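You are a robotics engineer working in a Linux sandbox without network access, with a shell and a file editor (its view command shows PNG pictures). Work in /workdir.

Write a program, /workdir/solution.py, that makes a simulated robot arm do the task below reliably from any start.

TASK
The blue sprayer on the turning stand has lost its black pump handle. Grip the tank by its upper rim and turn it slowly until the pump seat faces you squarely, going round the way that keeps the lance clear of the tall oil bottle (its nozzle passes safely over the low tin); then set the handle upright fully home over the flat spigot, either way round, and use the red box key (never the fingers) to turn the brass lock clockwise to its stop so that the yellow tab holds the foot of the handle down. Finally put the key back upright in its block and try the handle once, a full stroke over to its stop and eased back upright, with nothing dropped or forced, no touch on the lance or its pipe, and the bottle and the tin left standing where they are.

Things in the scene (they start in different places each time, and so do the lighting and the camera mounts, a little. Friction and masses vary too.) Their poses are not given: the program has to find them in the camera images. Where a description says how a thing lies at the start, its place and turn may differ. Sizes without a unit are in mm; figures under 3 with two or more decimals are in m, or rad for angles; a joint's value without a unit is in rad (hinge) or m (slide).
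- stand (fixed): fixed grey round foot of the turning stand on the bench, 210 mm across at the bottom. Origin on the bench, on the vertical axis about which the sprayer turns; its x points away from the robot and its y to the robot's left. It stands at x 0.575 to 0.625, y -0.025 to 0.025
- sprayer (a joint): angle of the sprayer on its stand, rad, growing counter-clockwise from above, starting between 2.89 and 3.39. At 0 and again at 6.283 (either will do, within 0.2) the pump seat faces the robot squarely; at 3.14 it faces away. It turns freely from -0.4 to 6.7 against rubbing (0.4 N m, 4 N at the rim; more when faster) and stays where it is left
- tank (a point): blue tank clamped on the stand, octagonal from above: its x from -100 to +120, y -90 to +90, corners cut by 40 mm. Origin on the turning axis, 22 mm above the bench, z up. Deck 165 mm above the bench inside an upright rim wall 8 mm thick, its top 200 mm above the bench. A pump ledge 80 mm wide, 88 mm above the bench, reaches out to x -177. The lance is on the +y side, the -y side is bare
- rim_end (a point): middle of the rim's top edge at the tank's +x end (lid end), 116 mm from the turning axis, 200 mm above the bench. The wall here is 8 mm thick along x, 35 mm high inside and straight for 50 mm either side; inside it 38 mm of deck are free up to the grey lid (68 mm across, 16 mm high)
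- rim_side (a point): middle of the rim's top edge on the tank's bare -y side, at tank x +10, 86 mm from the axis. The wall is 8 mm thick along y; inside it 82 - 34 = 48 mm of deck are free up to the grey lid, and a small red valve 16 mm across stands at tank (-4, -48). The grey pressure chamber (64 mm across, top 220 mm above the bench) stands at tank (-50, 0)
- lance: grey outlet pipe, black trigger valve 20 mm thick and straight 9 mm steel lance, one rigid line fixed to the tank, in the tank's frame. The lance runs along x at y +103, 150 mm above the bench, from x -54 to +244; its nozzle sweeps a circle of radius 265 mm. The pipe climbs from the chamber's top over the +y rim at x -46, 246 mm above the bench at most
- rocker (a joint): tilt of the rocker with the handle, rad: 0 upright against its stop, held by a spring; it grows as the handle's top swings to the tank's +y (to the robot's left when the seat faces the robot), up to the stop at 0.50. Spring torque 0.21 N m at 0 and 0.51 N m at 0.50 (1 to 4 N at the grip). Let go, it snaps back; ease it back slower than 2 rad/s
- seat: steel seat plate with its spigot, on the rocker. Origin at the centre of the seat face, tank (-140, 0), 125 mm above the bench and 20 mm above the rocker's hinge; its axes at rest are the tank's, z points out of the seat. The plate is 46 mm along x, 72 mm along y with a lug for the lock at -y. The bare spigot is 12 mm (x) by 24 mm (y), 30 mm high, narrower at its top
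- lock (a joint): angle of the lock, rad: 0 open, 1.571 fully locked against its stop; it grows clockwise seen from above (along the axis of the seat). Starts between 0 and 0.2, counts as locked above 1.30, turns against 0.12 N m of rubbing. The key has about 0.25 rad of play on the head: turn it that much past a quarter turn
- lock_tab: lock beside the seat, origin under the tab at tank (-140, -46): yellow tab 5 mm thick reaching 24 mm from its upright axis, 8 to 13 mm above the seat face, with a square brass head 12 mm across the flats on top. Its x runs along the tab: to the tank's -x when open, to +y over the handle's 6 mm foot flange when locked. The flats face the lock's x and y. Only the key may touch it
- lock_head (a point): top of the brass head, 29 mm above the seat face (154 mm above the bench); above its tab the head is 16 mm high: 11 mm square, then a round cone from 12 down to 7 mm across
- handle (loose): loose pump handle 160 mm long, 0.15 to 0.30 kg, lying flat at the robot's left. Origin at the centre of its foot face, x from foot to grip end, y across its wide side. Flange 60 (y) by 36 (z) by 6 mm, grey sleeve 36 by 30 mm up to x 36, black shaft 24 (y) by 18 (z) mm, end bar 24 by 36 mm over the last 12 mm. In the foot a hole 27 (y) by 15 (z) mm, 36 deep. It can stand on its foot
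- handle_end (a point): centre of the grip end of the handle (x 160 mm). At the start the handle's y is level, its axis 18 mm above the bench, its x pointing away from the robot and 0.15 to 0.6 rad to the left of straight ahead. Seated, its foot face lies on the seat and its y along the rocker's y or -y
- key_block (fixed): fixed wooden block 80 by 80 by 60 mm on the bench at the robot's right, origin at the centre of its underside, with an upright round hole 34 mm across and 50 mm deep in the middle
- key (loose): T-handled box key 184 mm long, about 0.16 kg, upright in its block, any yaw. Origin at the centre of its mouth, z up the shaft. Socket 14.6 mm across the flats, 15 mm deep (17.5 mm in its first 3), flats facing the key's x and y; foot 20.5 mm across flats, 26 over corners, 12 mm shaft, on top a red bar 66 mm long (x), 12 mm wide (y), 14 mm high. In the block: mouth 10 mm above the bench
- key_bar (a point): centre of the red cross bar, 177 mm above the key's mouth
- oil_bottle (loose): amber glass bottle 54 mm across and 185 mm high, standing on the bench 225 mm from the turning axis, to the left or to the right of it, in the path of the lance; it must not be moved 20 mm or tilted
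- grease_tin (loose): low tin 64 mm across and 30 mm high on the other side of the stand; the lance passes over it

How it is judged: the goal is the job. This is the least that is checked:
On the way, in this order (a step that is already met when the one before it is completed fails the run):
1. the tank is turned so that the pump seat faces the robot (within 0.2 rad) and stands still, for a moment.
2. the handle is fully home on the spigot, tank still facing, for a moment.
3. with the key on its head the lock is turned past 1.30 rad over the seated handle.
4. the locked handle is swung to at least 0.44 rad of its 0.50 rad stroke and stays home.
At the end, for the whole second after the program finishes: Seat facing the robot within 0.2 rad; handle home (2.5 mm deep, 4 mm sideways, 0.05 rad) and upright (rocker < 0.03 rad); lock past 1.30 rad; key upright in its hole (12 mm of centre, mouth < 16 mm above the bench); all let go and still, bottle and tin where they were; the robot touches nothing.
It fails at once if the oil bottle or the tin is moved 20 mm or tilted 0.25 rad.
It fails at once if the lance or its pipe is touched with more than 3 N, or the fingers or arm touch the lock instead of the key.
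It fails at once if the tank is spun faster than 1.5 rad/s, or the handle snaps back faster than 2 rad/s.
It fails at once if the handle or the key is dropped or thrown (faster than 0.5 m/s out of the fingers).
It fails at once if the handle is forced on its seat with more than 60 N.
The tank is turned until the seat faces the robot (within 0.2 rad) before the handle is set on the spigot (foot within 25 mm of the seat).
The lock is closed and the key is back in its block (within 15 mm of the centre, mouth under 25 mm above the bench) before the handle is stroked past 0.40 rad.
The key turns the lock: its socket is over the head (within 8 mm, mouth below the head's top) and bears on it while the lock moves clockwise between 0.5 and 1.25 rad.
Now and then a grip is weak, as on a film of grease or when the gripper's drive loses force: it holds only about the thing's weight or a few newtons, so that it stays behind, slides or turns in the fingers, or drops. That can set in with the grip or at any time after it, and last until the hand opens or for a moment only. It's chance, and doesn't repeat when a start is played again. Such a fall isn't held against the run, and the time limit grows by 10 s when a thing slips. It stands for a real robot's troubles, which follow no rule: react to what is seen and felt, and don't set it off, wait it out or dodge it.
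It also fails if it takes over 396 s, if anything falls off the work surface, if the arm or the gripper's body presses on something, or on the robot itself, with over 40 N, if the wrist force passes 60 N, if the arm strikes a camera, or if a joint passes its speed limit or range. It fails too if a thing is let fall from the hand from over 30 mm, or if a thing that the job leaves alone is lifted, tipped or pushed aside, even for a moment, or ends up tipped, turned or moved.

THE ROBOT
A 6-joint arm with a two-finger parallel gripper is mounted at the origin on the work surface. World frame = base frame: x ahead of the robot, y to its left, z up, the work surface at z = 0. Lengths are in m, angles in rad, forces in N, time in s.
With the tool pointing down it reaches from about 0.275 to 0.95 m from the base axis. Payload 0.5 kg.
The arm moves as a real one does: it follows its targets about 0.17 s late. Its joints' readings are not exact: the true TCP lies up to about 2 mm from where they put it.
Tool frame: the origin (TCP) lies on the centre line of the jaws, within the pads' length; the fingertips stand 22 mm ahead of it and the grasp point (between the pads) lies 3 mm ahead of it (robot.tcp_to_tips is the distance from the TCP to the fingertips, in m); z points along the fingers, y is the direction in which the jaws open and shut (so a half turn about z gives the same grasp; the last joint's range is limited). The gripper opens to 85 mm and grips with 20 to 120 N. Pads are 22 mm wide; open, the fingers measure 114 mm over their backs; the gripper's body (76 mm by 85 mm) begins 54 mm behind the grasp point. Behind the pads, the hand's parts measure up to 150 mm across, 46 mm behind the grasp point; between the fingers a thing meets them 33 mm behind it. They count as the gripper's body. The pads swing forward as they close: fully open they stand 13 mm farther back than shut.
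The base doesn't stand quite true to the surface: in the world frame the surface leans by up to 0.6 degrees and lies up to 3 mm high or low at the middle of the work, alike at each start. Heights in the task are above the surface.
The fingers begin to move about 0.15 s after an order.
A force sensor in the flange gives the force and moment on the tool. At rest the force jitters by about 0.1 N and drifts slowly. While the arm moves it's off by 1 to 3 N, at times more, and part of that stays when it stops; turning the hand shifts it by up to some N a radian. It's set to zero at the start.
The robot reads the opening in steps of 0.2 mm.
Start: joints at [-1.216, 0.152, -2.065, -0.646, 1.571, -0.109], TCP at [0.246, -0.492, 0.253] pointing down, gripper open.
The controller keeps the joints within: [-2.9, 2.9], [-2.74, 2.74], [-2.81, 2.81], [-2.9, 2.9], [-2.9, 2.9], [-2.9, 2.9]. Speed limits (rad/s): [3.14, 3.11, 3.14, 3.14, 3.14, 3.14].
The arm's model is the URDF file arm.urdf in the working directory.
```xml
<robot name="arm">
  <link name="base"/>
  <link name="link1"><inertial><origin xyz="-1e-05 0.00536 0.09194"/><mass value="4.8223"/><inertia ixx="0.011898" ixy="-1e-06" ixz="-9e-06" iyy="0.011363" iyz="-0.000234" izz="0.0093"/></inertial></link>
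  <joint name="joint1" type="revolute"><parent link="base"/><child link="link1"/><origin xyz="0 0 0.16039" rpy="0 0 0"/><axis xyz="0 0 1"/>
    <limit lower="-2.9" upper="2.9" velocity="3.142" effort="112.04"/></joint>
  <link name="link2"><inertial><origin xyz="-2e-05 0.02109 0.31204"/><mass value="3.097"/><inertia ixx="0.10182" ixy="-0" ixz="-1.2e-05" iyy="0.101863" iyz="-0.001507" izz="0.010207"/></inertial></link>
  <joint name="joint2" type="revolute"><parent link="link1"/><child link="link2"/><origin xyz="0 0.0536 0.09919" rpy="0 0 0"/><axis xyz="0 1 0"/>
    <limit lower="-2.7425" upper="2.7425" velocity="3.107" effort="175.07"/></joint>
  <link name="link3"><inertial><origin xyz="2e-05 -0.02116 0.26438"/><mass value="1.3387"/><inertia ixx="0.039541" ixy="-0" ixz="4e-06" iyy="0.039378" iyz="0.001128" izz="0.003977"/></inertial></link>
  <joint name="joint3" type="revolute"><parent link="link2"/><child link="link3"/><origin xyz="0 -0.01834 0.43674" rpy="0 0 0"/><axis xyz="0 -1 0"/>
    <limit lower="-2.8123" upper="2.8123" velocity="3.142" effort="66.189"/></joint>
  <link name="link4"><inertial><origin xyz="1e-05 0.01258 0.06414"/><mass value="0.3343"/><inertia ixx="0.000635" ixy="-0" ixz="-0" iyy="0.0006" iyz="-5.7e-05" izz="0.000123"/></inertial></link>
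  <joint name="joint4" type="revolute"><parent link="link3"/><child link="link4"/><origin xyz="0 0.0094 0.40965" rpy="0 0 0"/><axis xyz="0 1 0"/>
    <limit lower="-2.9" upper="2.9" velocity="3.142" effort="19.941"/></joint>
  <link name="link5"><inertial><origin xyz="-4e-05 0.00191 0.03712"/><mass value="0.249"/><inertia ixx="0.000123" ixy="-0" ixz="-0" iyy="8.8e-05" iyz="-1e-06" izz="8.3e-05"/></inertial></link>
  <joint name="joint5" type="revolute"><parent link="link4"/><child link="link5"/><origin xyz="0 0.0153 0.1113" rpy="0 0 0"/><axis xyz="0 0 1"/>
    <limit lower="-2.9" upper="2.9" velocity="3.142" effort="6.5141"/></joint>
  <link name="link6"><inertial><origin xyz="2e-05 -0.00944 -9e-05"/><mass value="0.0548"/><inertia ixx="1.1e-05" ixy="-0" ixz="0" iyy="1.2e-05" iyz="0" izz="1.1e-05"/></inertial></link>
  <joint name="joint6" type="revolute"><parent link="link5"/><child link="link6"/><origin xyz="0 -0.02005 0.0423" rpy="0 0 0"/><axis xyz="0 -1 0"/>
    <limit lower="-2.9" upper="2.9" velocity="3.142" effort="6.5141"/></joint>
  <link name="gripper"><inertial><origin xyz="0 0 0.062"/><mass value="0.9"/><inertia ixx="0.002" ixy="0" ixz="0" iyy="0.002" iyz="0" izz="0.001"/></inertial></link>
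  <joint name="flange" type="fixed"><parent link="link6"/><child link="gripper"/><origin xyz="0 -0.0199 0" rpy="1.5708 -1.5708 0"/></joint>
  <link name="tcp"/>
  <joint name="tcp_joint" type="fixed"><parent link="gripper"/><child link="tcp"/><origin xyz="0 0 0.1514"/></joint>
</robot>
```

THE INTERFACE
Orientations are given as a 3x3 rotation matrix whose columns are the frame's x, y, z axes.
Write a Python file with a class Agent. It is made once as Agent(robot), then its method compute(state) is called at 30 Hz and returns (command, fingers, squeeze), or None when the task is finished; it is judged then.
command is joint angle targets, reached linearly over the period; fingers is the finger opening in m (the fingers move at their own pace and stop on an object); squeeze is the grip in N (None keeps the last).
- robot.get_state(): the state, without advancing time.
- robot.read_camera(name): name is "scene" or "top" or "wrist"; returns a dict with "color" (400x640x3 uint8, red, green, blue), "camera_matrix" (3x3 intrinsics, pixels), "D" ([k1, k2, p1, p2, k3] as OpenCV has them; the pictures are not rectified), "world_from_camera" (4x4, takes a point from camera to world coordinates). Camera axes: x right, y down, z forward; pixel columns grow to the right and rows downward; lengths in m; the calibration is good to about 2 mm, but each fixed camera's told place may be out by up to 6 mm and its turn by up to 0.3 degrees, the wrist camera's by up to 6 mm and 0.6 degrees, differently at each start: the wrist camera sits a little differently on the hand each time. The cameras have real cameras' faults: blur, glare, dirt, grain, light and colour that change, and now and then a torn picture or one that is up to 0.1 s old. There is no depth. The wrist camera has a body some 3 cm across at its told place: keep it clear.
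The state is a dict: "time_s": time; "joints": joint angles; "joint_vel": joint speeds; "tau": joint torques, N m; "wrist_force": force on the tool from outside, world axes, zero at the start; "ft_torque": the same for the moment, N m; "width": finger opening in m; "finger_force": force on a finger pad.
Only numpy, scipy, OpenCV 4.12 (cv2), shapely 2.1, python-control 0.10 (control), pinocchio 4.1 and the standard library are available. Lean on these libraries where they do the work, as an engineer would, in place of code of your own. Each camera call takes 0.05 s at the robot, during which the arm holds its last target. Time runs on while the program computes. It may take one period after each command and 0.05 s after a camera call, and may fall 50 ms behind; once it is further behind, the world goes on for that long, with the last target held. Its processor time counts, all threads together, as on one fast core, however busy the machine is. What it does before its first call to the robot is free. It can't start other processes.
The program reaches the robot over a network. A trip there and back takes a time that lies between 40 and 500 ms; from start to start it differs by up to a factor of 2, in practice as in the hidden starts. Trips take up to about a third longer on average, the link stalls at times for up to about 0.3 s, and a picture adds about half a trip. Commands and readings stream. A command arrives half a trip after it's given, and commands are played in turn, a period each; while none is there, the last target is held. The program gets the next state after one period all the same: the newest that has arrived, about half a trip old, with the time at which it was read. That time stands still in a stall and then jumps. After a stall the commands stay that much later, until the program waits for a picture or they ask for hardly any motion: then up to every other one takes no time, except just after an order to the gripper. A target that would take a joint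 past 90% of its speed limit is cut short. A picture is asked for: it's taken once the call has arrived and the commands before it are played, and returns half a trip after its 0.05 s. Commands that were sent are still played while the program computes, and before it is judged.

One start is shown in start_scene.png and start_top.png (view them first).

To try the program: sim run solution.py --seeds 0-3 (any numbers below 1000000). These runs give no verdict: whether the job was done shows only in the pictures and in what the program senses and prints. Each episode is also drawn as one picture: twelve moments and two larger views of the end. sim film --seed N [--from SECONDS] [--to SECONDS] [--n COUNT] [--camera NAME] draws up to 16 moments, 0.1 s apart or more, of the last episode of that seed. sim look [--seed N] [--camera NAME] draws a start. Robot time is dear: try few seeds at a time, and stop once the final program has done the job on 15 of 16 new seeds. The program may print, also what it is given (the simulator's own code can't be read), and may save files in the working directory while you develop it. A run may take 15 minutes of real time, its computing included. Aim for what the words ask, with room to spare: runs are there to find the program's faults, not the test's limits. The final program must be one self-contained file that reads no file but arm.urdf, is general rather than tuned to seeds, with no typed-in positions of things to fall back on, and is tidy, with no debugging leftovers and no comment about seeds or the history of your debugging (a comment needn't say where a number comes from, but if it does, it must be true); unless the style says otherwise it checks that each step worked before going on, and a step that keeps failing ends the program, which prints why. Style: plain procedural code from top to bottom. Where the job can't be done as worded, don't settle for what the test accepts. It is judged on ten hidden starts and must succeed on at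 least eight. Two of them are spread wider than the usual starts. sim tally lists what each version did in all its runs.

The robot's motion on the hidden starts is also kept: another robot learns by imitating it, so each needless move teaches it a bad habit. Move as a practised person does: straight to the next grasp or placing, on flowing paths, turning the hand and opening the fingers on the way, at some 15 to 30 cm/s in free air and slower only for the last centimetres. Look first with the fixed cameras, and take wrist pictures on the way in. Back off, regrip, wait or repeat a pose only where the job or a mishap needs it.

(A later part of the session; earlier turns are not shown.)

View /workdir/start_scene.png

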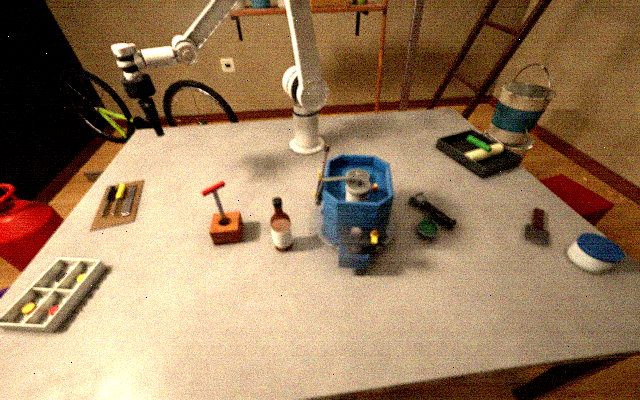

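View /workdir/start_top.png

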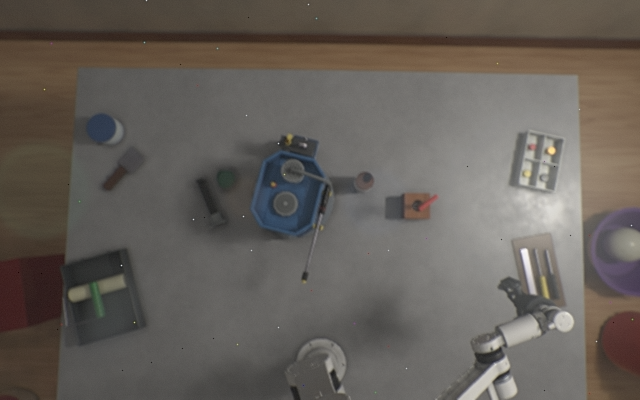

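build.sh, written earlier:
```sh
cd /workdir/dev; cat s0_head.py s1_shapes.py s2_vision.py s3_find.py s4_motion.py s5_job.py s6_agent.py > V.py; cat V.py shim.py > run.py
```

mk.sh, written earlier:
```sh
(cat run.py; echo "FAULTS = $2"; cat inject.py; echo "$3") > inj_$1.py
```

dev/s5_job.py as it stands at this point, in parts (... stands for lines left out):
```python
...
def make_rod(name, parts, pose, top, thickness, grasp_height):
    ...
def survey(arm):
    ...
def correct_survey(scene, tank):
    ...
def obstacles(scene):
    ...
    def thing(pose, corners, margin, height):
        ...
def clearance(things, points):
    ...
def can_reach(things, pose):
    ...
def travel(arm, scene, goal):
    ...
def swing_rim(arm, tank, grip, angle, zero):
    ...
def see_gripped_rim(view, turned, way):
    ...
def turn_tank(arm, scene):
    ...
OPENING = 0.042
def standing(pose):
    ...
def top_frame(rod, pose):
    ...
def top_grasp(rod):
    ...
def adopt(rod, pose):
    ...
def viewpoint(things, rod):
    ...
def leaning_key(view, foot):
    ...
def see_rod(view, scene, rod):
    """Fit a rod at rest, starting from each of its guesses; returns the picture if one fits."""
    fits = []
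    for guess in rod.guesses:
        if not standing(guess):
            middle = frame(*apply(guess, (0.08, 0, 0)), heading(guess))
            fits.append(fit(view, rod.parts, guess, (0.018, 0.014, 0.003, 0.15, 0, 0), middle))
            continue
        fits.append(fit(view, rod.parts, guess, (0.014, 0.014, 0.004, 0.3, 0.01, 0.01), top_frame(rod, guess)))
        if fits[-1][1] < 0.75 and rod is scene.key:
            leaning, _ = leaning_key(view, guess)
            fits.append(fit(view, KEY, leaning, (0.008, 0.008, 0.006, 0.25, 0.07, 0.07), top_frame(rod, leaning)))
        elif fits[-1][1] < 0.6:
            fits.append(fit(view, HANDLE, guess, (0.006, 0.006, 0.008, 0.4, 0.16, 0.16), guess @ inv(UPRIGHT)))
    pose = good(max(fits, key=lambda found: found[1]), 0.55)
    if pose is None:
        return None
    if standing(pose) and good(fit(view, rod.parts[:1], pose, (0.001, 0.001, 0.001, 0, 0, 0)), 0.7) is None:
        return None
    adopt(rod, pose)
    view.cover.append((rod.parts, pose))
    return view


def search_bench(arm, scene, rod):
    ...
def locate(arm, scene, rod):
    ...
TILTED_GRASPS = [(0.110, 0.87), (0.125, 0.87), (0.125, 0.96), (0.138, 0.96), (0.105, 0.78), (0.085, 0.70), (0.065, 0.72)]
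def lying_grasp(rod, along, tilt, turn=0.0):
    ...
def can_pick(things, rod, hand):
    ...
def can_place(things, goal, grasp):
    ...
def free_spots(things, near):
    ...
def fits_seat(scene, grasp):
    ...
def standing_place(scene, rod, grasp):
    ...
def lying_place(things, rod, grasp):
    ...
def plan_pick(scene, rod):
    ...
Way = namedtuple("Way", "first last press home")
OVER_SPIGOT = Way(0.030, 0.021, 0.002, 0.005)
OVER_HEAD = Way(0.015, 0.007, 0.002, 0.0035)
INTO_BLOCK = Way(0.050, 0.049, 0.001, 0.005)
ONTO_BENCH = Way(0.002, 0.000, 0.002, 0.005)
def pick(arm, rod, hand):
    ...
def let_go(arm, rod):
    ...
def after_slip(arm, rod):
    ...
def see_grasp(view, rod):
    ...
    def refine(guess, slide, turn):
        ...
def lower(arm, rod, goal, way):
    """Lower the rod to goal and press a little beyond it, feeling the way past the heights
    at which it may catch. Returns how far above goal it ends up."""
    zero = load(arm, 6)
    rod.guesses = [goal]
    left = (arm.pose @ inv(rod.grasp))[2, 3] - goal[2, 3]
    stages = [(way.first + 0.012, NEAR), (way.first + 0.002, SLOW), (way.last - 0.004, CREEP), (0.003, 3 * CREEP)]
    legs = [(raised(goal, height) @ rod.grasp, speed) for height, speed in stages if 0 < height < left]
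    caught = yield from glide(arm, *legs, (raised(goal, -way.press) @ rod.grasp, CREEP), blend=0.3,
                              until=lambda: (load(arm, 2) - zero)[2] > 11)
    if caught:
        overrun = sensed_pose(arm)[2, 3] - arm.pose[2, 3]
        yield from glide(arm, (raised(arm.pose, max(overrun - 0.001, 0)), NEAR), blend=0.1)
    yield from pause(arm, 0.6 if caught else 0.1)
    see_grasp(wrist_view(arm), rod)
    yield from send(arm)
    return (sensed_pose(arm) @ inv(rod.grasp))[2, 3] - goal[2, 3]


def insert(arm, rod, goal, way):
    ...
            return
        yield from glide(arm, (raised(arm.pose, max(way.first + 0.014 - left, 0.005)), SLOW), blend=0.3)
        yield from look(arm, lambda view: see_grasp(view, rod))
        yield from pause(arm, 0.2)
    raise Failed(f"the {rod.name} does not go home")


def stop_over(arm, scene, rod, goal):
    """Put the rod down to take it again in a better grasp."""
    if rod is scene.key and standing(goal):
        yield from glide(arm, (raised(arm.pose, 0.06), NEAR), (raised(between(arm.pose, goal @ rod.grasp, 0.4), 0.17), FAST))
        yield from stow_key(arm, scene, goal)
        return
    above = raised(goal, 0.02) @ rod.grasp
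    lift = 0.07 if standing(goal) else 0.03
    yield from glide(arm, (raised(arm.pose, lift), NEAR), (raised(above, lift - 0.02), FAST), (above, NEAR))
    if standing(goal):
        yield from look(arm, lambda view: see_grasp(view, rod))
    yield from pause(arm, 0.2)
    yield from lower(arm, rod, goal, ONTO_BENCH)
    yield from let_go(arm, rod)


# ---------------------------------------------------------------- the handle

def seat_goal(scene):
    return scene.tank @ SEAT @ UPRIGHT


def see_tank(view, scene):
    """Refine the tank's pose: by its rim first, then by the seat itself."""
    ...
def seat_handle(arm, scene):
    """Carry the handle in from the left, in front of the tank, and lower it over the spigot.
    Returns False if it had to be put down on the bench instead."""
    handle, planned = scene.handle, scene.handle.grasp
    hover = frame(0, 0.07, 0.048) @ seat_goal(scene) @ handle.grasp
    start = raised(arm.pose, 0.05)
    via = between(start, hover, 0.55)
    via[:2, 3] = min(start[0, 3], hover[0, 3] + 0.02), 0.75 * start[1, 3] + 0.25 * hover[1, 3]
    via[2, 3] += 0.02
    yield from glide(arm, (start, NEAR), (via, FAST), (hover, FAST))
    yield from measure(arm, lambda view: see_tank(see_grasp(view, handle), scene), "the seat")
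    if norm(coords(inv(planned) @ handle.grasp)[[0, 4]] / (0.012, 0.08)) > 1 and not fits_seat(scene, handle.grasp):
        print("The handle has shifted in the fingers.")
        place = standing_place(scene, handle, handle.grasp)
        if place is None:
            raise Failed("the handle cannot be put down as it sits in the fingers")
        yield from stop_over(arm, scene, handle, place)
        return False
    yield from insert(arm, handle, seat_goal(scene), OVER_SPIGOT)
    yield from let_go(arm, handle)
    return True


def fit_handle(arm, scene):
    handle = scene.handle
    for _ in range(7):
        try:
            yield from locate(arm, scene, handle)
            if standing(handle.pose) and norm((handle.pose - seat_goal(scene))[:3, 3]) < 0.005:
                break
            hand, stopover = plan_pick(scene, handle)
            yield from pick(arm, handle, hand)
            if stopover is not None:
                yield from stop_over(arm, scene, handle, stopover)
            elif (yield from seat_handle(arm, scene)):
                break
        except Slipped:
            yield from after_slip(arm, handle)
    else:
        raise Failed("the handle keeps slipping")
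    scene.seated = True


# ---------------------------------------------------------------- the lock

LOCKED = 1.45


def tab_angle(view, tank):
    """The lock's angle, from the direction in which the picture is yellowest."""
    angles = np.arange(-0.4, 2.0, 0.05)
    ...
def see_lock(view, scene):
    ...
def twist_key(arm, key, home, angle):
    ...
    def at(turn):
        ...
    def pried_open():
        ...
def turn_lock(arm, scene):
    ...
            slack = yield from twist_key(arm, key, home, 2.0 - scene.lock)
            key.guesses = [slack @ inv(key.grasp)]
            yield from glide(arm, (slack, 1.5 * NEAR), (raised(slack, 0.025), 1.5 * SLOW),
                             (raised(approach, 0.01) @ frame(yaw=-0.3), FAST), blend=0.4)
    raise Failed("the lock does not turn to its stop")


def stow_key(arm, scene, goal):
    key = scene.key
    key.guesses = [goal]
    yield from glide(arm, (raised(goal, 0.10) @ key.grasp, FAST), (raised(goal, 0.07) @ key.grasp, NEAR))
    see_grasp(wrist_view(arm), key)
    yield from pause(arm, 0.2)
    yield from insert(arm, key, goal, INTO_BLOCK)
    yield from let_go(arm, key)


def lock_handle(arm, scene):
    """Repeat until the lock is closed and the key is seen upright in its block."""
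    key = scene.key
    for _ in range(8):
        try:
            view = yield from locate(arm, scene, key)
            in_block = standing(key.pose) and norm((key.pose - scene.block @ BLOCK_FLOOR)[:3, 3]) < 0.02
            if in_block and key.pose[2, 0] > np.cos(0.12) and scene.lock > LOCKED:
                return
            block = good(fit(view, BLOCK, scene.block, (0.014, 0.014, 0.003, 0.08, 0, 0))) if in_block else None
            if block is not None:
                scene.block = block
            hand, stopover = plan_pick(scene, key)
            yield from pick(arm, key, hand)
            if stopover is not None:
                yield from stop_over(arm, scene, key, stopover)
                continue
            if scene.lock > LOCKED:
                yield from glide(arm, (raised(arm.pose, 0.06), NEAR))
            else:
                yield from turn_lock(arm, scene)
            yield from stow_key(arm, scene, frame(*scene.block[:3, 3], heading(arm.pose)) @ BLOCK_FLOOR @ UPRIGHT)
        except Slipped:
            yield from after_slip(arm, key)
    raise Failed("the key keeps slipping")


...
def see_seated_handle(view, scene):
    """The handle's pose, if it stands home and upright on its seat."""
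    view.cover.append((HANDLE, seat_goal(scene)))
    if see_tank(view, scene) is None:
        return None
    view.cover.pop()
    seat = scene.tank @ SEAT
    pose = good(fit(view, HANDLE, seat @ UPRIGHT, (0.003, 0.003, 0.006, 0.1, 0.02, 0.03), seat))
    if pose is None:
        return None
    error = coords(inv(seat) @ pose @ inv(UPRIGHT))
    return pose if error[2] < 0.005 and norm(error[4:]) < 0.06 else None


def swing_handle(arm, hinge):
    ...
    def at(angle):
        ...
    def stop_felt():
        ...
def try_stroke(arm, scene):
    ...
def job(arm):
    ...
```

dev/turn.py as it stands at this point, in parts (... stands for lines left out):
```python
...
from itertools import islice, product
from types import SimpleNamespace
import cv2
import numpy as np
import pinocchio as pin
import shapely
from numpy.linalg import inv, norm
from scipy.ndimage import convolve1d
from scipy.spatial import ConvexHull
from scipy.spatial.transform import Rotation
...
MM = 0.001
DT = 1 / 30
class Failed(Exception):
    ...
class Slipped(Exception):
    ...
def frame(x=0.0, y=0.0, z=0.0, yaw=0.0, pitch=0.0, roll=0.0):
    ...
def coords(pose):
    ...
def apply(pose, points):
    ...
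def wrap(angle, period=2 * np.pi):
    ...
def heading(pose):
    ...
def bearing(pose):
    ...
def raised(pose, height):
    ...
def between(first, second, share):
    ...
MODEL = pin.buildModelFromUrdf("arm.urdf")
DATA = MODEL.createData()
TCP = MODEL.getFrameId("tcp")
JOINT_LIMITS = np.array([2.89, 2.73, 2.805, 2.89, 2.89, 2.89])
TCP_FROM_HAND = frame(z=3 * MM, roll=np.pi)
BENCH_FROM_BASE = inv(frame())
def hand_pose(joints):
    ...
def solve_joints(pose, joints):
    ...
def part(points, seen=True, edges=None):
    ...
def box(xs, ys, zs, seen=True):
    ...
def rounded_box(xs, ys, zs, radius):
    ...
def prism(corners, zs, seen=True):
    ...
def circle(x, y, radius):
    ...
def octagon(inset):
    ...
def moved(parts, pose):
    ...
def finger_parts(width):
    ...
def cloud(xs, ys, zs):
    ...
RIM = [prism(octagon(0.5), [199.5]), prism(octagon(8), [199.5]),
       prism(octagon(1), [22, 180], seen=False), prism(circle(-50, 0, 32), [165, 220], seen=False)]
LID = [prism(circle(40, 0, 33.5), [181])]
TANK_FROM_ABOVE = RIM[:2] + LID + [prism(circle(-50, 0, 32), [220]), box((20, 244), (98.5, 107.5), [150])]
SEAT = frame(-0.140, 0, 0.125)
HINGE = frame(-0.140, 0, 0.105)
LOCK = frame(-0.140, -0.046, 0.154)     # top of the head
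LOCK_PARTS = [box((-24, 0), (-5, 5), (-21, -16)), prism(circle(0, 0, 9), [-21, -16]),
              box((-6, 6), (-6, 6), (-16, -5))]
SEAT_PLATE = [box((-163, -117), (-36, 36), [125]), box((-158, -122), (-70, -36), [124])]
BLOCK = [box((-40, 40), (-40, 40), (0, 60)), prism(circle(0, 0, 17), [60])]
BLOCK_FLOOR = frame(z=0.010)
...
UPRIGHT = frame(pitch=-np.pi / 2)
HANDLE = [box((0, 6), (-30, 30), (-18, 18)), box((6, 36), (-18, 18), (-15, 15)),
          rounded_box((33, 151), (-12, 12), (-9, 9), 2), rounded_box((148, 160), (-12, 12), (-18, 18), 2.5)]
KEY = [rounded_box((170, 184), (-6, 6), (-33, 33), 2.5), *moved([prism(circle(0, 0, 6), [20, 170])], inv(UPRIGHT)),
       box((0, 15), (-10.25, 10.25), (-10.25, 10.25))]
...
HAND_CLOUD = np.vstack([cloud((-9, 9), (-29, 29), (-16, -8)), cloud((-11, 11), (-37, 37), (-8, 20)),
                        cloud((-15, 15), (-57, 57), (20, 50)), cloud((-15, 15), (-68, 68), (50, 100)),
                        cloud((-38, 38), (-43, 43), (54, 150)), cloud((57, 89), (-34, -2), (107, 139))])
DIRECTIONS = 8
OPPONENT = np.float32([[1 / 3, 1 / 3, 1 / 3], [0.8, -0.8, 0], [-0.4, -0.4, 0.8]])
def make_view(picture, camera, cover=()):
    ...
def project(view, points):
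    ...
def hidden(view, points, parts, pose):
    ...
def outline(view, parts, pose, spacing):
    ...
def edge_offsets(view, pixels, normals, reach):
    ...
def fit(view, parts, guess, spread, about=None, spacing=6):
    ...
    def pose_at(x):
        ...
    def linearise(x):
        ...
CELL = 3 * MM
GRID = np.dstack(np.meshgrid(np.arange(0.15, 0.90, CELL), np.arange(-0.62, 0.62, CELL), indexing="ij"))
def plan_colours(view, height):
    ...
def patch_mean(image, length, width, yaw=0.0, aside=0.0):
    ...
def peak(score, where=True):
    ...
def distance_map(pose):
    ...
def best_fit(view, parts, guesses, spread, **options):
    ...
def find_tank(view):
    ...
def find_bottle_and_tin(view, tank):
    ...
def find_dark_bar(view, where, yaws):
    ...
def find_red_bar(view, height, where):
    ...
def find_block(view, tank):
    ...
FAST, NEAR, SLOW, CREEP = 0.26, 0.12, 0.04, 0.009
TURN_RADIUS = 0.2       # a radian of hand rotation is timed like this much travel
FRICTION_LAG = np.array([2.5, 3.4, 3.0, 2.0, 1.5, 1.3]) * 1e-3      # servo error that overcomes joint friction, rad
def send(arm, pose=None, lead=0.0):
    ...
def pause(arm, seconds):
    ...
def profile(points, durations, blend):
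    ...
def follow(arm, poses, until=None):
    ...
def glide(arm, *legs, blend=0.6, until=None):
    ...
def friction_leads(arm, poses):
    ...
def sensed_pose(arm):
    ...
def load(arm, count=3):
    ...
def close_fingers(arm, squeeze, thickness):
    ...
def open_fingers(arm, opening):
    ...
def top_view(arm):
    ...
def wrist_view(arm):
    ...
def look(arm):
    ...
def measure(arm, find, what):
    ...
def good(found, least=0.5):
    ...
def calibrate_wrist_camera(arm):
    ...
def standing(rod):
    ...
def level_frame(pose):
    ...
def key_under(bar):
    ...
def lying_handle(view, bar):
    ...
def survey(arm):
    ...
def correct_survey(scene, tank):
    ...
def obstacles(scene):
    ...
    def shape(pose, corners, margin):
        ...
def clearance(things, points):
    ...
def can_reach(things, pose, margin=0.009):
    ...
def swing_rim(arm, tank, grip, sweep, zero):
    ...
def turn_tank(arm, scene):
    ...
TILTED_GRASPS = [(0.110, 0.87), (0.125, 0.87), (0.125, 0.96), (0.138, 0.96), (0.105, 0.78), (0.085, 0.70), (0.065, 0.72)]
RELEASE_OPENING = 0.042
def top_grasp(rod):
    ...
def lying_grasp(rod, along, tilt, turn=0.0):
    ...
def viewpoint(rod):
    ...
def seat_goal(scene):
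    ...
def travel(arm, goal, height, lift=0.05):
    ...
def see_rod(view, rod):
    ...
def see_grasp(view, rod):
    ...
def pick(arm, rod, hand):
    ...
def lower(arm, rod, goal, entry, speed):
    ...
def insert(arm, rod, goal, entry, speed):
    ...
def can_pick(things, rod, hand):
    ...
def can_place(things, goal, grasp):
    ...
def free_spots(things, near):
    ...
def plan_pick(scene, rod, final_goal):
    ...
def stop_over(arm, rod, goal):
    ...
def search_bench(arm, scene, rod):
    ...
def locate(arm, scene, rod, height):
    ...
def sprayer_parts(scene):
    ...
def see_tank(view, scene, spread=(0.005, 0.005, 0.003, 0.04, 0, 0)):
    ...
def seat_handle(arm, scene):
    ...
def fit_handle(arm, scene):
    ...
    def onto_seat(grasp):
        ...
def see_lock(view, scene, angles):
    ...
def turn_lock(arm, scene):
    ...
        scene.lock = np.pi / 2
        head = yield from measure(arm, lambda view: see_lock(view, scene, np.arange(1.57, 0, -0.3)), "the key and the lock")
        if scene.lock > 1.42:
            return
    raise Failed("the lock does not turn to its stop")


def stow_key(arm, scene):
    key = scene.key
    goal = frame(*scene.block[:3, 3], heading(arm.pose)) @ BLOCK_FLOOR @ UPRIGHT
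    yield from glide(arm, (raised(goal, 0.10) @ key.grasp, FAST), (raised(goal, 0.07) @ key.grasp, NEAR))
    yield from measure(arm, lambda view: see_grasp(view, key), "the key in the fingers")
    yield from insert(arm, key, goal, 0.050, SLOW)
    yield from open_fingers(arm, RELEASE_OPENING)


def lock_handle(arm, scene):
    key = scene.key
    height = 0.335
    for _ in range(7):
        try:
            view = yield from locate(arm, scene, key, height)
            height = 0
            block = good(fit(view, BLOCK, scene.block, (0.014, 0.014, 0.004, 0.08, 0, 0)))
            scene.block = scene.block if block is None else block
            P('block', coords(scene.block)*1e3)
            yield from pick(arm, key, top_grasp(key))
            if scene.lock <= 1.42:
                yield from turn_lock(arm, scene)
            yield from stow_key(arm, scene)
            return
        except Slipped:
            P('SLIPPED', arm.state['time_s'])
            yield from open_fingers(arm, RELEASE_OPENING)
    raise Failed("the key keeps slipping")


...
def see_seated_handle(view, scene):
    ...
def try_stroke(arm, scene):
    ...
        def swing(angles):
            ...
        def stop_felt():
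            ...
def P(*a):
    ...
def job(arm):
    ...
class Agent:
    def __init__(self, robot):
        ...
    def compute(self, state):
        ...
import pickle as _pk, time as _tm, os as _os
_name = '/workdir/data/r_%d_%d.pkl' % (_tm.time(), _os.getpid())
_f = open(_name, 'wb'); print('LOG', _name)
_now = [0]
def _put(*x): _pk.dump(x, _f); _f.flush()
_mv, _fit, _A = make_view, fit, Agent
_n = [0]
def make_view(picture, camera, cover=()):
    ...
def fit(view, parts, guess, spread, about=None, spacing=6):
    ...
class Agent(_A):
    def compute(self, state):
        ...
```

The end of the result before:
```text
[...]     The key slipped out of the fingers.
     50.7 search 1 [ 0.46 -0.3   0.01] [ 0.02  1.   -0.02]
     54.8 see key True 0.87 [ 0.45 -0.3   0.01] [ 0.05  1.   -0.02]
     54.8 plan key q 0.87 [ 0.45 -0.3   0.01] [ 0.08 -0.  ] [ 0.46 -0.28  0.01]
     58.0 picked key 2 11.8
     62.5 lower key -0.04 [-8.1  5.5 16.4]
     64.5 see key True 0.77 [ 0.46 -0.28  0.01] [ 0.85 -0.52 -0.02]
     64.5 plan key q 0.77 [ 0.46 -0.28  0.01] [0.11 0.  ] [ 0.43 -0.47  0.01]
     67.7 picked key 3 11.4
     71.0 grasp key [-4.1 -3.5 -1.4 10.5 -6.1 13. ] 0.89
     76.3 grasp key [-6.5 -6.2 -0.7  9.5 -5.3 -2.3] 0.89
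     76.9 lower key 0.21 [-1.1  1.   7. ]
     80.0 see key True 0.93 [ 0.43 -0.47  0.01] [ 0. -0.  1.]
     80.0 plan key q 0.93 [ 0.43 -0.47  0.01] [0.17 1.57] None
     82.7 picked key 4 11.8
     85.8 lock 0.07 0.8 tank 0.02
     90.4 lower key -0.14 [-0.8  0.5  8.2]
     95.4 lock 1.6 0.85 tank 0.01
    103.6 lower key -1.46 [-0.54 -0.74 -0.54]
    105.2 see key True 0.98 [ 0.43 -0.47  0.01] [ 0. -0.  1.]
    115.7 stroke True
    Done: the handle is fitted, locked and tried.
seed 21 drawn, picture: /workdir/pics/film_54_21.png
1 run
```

```bash
cd /workdir/dev; python - <<'E'
def rep(a,b):
    global s
    assert s.count(a)==1,a
    s=s.replace(a,b)
s=open('s5_job.py').read()
old=s[s.index('def stop_over'):s.index('# ---------------------------------------------------------------- the handle\n')]
rep(old,'''def carrying_lift(things, rod, start, end):
    """How far above the straight way between two hand poses hand and rod clear everything."""
    body = np.vstack([p.points for p in rod.parts] + [cloud((0, 160), (-12, 12), (-9, 9))])
    points = np.vstack([HAND_CLOUD, apply(inv(rod.grasp), body)])
    swept = np.vstack([apply(between(start, end, share), points) for share in np.linspace(0.1, 1, 10)])
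    return next((lift for lift in np.arange(0.03, 0.3, 0.03) if clearance(things, swept + (0, 0, lift)) > 0.008), 0.3)


def stop_over(arm, scene, rod, goal):
    """Put the rod down to take it again in a better grasp."""
    into_block = rod is scene.key and standing(goal)
    above = raised(goal, 0.07 if into_block else 0.02) @ rod.grasp
    lift = carrying_lift(obstacles(scene), rod, arm.pose, above)
    yield from glide(arm, (raised(arm.pose, lift + 0.01), NEAR), (raised(above, lift), FAST), (above, NEAR))
    if standing(goal):
        yield from look(arm, lambda view: see_grasp(view, rod))
    yield from pause(arm, 0.2)
    yield from (insert(arm, rod, goal, INTO_BLOCK) if into_block else lower(arm, rod, goal, ONTO_BENCH))
    yield from let_go(arm, rod)


''')
rep('''    rod.guesses = [goal]
    left =''','''    rod.guesses = [goal, raised(goal, way.last)]
    left =''')
rep('''    """Carry the handle in from the left, in front of the tank, and lower it over the spigot.
    Returns False if it had to be put down on the bench instead."""''','''    """Carry the handle in from the left, in front of the tank, and lower it over the spigot.
    If it has shifted too far in the fingers for that, stand it on the bench."""''')
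rep('''        yield from stop_over(arm, scene, handle, place)
        return False
    yield from insert(arm, handle, seat_goal(scene), OVER_SPIGOT)
    yield from let_go(arm, handle)
    return True
''','''        yield from stop_over(arm, scene, handle, place)
    else:
        yield from insert(arm, handle, seat_goal(scene), OVER_SPIGOT)
        yield from let_go(arm, handle)


def is_seated(scene, pose):
    """Caught on the spigot, the handle would stand at least 20 mm higher."""
    return norm((pose - seat_goal(scene))[:3, 3]) < 0.011 and pose[2, 0] > np.cos(0.08)
''')
old=s[s.index('def fit_handle'):s.index('# ---------------------------------------------------------------- the lock\n')]
rep(old,'''def fit_handle(arm, scene):
    """Repeat until the handle is seen standing on its seat."""
    handle = scene.handle
    for _ in range(8):
        try:
            yield from locate(arm, scene, handle)
            scene.seated = is_seated(scene, handle.pose)
            if scene.seated:
                return
            hand, stopover = plan_pick(scene, handle)
            yield from pick(arm, handle, hand)
            if stopover is None:
                yield from seat_handle(arm, scene)
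            else:
                yield from stop_over(arm, scene, handle, stopover)
        except Slipped:
            yield from after_slip(arm, handle)
    raise Failed("the handle does not stay on its seat")


''')
rep('''    if pose is None:
        return None
    error = coords(inv(seat) @ pose @ inv(UPRIGHT))
    return pose if error[2] < 0.005 and norm(error[4:]) < 0.06 else None
''','''    return pose if pose is not None and is_seated(scene, pose) else None
''')
rep('''def stow_key(arm, scene, goal):
    key = scene.key
''','''def stow_key(arm, scene):
    key = scene.key
    goal = frame(*scene.block[:3, 3], heading(arm.pose)) @ BLOCK_FLOOR @ UPRIGHT
''')
rep('stow_key(arm, scene, frame(*scene.block[:3, 3], heading(arm.pose)) @ BLOCK_FLOOR @ UPRIGHT)','stow_key(arm, scene)')
rep('"the key keeps slipping"','"the key does not get to the lock and back into its block"')
open('s5_job.py','w').write(s)
E
sh build.sh
sh mk.sh b "{('key',1):('pick',1.6,0.25,.006)}"
cd ..; (sim run dev/inj_b.py --seeds 22 > /tmp/b.txt 2>&1 & sim run dev/run.py --seeds 5,9,14 > /tmp/c.txt 2>&1; wait); cat /tmp/[bc].txt
```

```text
seed 22: ran (126.51 s, 4.76 s of it while the program computed)
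  peaks (forces smoothed over 0.04 s; joint_speed as a share of its limit): {'wrist_N': 39.4, 'joint_speed': 0.77}
  printed:
    LOG /workdir/data/r_1799220150_30931.pkl
     15.3 turned [0.58 0.01 0.02] 0.7
     19.4 see handle True 0.85 [0.4  0.39 0.02] [0.99 0.14 0.  ]
     19.4 plan handle q 0.85 [0.4  0.39 0.02] [0.11 0.87] None
     23.1 picked handle 1 23.9
     32.2 lower handle 3.36 [-16.   -0.4  28.4]
     34.4 see handle True 0.82 [0.44 0.01 0.13] [-0.01 -0.01  1.  ]
     37.6 see key True 0.98 [ 0.45 -0.35  0.01] [-0. -0.  1.]
     37.6 plan key q 0.93 [ 0.45 -0.35  0.01] [0.17 1.57] None
     40.7 picked key 1 11.8
     42.3 INJECT {'trigger': 'pick', 'delay': 1.6, 'hold': 0.25, 'gap': 0.018000000000000002, 'tick': 48} [ 0.42 -0.16  0.33]
     42.3 INJECT {'trigger': 'pick', 'delay': 1.6, 'hold': 0.25, 'gap': 0.018000000000000002, 'tick': 49} [ 0.42 -0.16  0.33]
     43.3 grasp key [0. 0. 0. 0. 0. 0.] 0.53
     43.3 lock 0.04 0.8 tank 0.02
    The key slipped out of the fingers.
     46.4 see key False 0.43 [ 0.44 -0.04  0.14] [ 0. -0.  1.]
     47.7 see key False 0.39 [ 0.44 -0.04  0.14] [ 0. -0.  1.]
     48.9 see key False 0.35 [ 0.44 -0.04  0.14] [ 0. -0.  1.]
     52.7 search 1 [ 0.42 -0.2   0.01] [-0.65  0.76 -0.02]
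     56.6 see key True 0.78 [ 0.42 -0.2   0.01] [-0.66  0.75 -0.02]
     56.6 plan key q 0.78 [ 0.42 -0.2   0.01] [0.08 0.  ] [ 0.26 -0.33  0.01]
     61.7 picked key 2 14.5
     67.9 lower key -0.95 [-12.8  18.9  34.3]
     70.0 see key True 0.82 [ 0.26 -0.34  0.01] [ 0.63 -0.77 -0.02]
     70.0 plan key q 0.82 [ 0.26 -0.34  0.01] [0.11 0.  ] [ 0.45 -0.35  0.01]
     73.7 picked key 3 11.4
     76.2 grasp key [-4.9 -3.2 -0.7  7.2 -1.8  8.1] 0.96
     81.9 lower key -0.79 [-0.65 -0.12  2.53]
     85.0 see key True 0.97 [ 0.45 -0.35  0.01] [-0.  0.  1.]
     85.0 plan key q 0.79 [ 0.45 -0.35  0.01] [0.17 1.57] None
     88.3 picked key 4 11.8
     90.9 lock 0.06 0.8 tank 0.02
     96.0 lower key -1.09 [-0.5 -0.2  7. ]
    101.0 lock 1.61 0.81 tank 0.01
    109.5 lower key -1.72 [ 0.95 -0.66 -0.43]
    111.0 see key True 0.93 [ 0.45 -0.35  0.01] [-0.01 -0.    1.  ]
    122.3 stroke True
    Done: the handle is fitted, locked and tried.
seed 22 drawn, picture: /workdir/pics/film_56_22.png
1 run
seed 5: ran (91.57 s, 2.37 s of it while the program computed)
  peaks (forces smoothed over 0.04 s; joint_speed as a share of its limit): {'wrist_N': 26.81, 'joint_speed': 0.68}
  printed:
    LOG /workdir/data/r_1799220150_30932.pkl
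     15.2 turned [ 0.53  0.06 -0.  ] 0.85
     19.0 see handle True 0.83 [0.42 0.37 0.02] [0.99 0.12 0.  ]
     19.0 plan handle q 0.83 [0.42 0.37 0.02] [ 0.08 -0.  ] [0.43 0.37 0.02]
     25.7 grasp handle [ 6.8  1.2 -9.8  2.9  5.   2.9] 0.8
     26.5 lower handle -9.6 [-1.8 -2.1 11.4]
     28.5 see handle True 0.87 [0.43 0.37 0.02] [0.75 0.66 0.  ]
     28.5 plan handle q 0.87 [0.43 0.37 0.02] [0.12 0.96] None
     35.3 grasp handle [ -2.6   0.2  -5.4   0.6 -36.5   1. ] 0.99
     41.2 lower handle 16.7 [4.9 0.3 0.9]
     44.5 lower handle 0.58 [-22.   -1.5  15.8]
     46.5 see handle True 0.82 [0.39 0.07 0.13] [-0.   -0.01  1.  ]
     49.9 see key True 1. [ 0.43 -0.34  0.01] [ 0. -0.  1.]
     49.9 plan key q 0.93 [ 0.43 -0.34  0.01] [0.17 1.57] None
     55.9 lock -0.04 0.76 tank 0.
     60.9 lower key 0.37 [-2.1  0.5  8.6]
     66.1 lock 1.62 0.77 tank -0.
     74.6 lower key -0.63 [-1.1  0.8  6.7]
     76.2 see key True 0.98 [ 0.44 -0.34  0.01] [-0. -0.  1.]
     87.5 stroke True
    Done: the handle is fitted, locked and tried.
seed 9: ran (78.45 s, 2.48 s of it while the program computed)
  peaks (forces smoothed over 0.04 s; joint_speed as a share of its limit): {'wrist_N': 29.66, 'joint_speed': 0.7}
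  printed:
    LOG /workdir/data/r_1799220150_30935.pkl
     14.2 turned [0.55 0.01 0.02] 0.73
     18.1 see handle True 0.89 [0.33 0.32 0.02] [0.81 0.59 0.  ]
     18.1 plan handle q 0.89 [0.33 0.32 0.02] [0.12 0.96] None
     28.1 lower handle 27. [ 2.5  0.3 13. ]
     33.5 lower handle 21.9 [ 0.77 -0.31 -1.26]
     36.4 lower handle 2.26 [-9.6  1.8 18. ]
     38.4 see handle True 0.91 [0.41 0.01 0.13] [-0.01 -0.01  1.  ]
     41.1 see key True 1. [ 0.44 -0.29  0.01] [0. 0. 1.]
     41.1 plan key q 0.92 [ 0.44 -0.29  0.01] [0.17 1.57] None
     46.2 lock 0.09 0.77 tank 0.01
     50.7 lower key 0.26 [-1.2  0.1  7.6]
     55.7 lock 1.61 0.84 tank 0.01
     63.2 lower key 0.96 [-3.7  1.6 12.6]
     64.8 see key True 1. [ 0.44 -0.29  0.01] [-0. -0.  1.]
     74.8 stroke True
    Done: the handle is fitted, locked and tried.
seed 14: ran (79.16 s, 2.02 s of it while the program computed)
  peaks (forces smoothed over 0.04 s; joint_speed as a share of its limit): {'wrist_N': 22.55, 'joint_speed': 0.49}
  printed:
    LOG /workdir/data/r_1799220150_30937.pkl
     14.3 turned [ 0.58 -0.02  0.01] 0.71
     18.5 see handle True 0.85 [0.35 0.42 0.02] [0.96 0.29 0.  ]
     18.5 plan handle q 0.85 [0.35 0.42 0.02] [0.11 0.87] None
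     24.8 grasp handle [ -0.8   0.5 -13.2  -0.6 -94.9  -0.6] 0.96
     29.0 lower handle 31. [-0.7  0.5 12.8]
     33.5 lower handle 30.8 [ 3.8 -1.1 10.2]
     38.2 lower handle 31.2 [ 2.7 -0.4 11.7]
     42.8 lower handle 30.9 [-0.5  0.2 12.4]
     47.4 lower handle 31. [ 1.  -0.9 12.9]
     52.1 lower handle 30.8 [ 3.2 -1.2  9.9]
     56.8 lower handle 30.9 [ 3.7 -0.8 10.7]
     61.3 lower handle 31.1 [ 2.8 -0.6 10.8]
     66.0 lower handle 31.2 [ 2.  -0.3 10.5]
     70.1 grasp handle [ 1.3 -0.2  5.1  0.2 21.2 -1.5] 0.95
     70.6 lower handle 28.8 [ 9.2 -1.9  0.4]
     75.7 lower handle 25.4 [ 9.  -0.4  1.6]
    Stopped: the handle does not go home.
seed 5 drawn, picture: /workdir/pics/film_59_5.png
seed 9 drawn, picture: /workdir/pics/film_59_9.png
seed 14 drawn, picture: /workdir/pics/film_59_14.png
3 run
```

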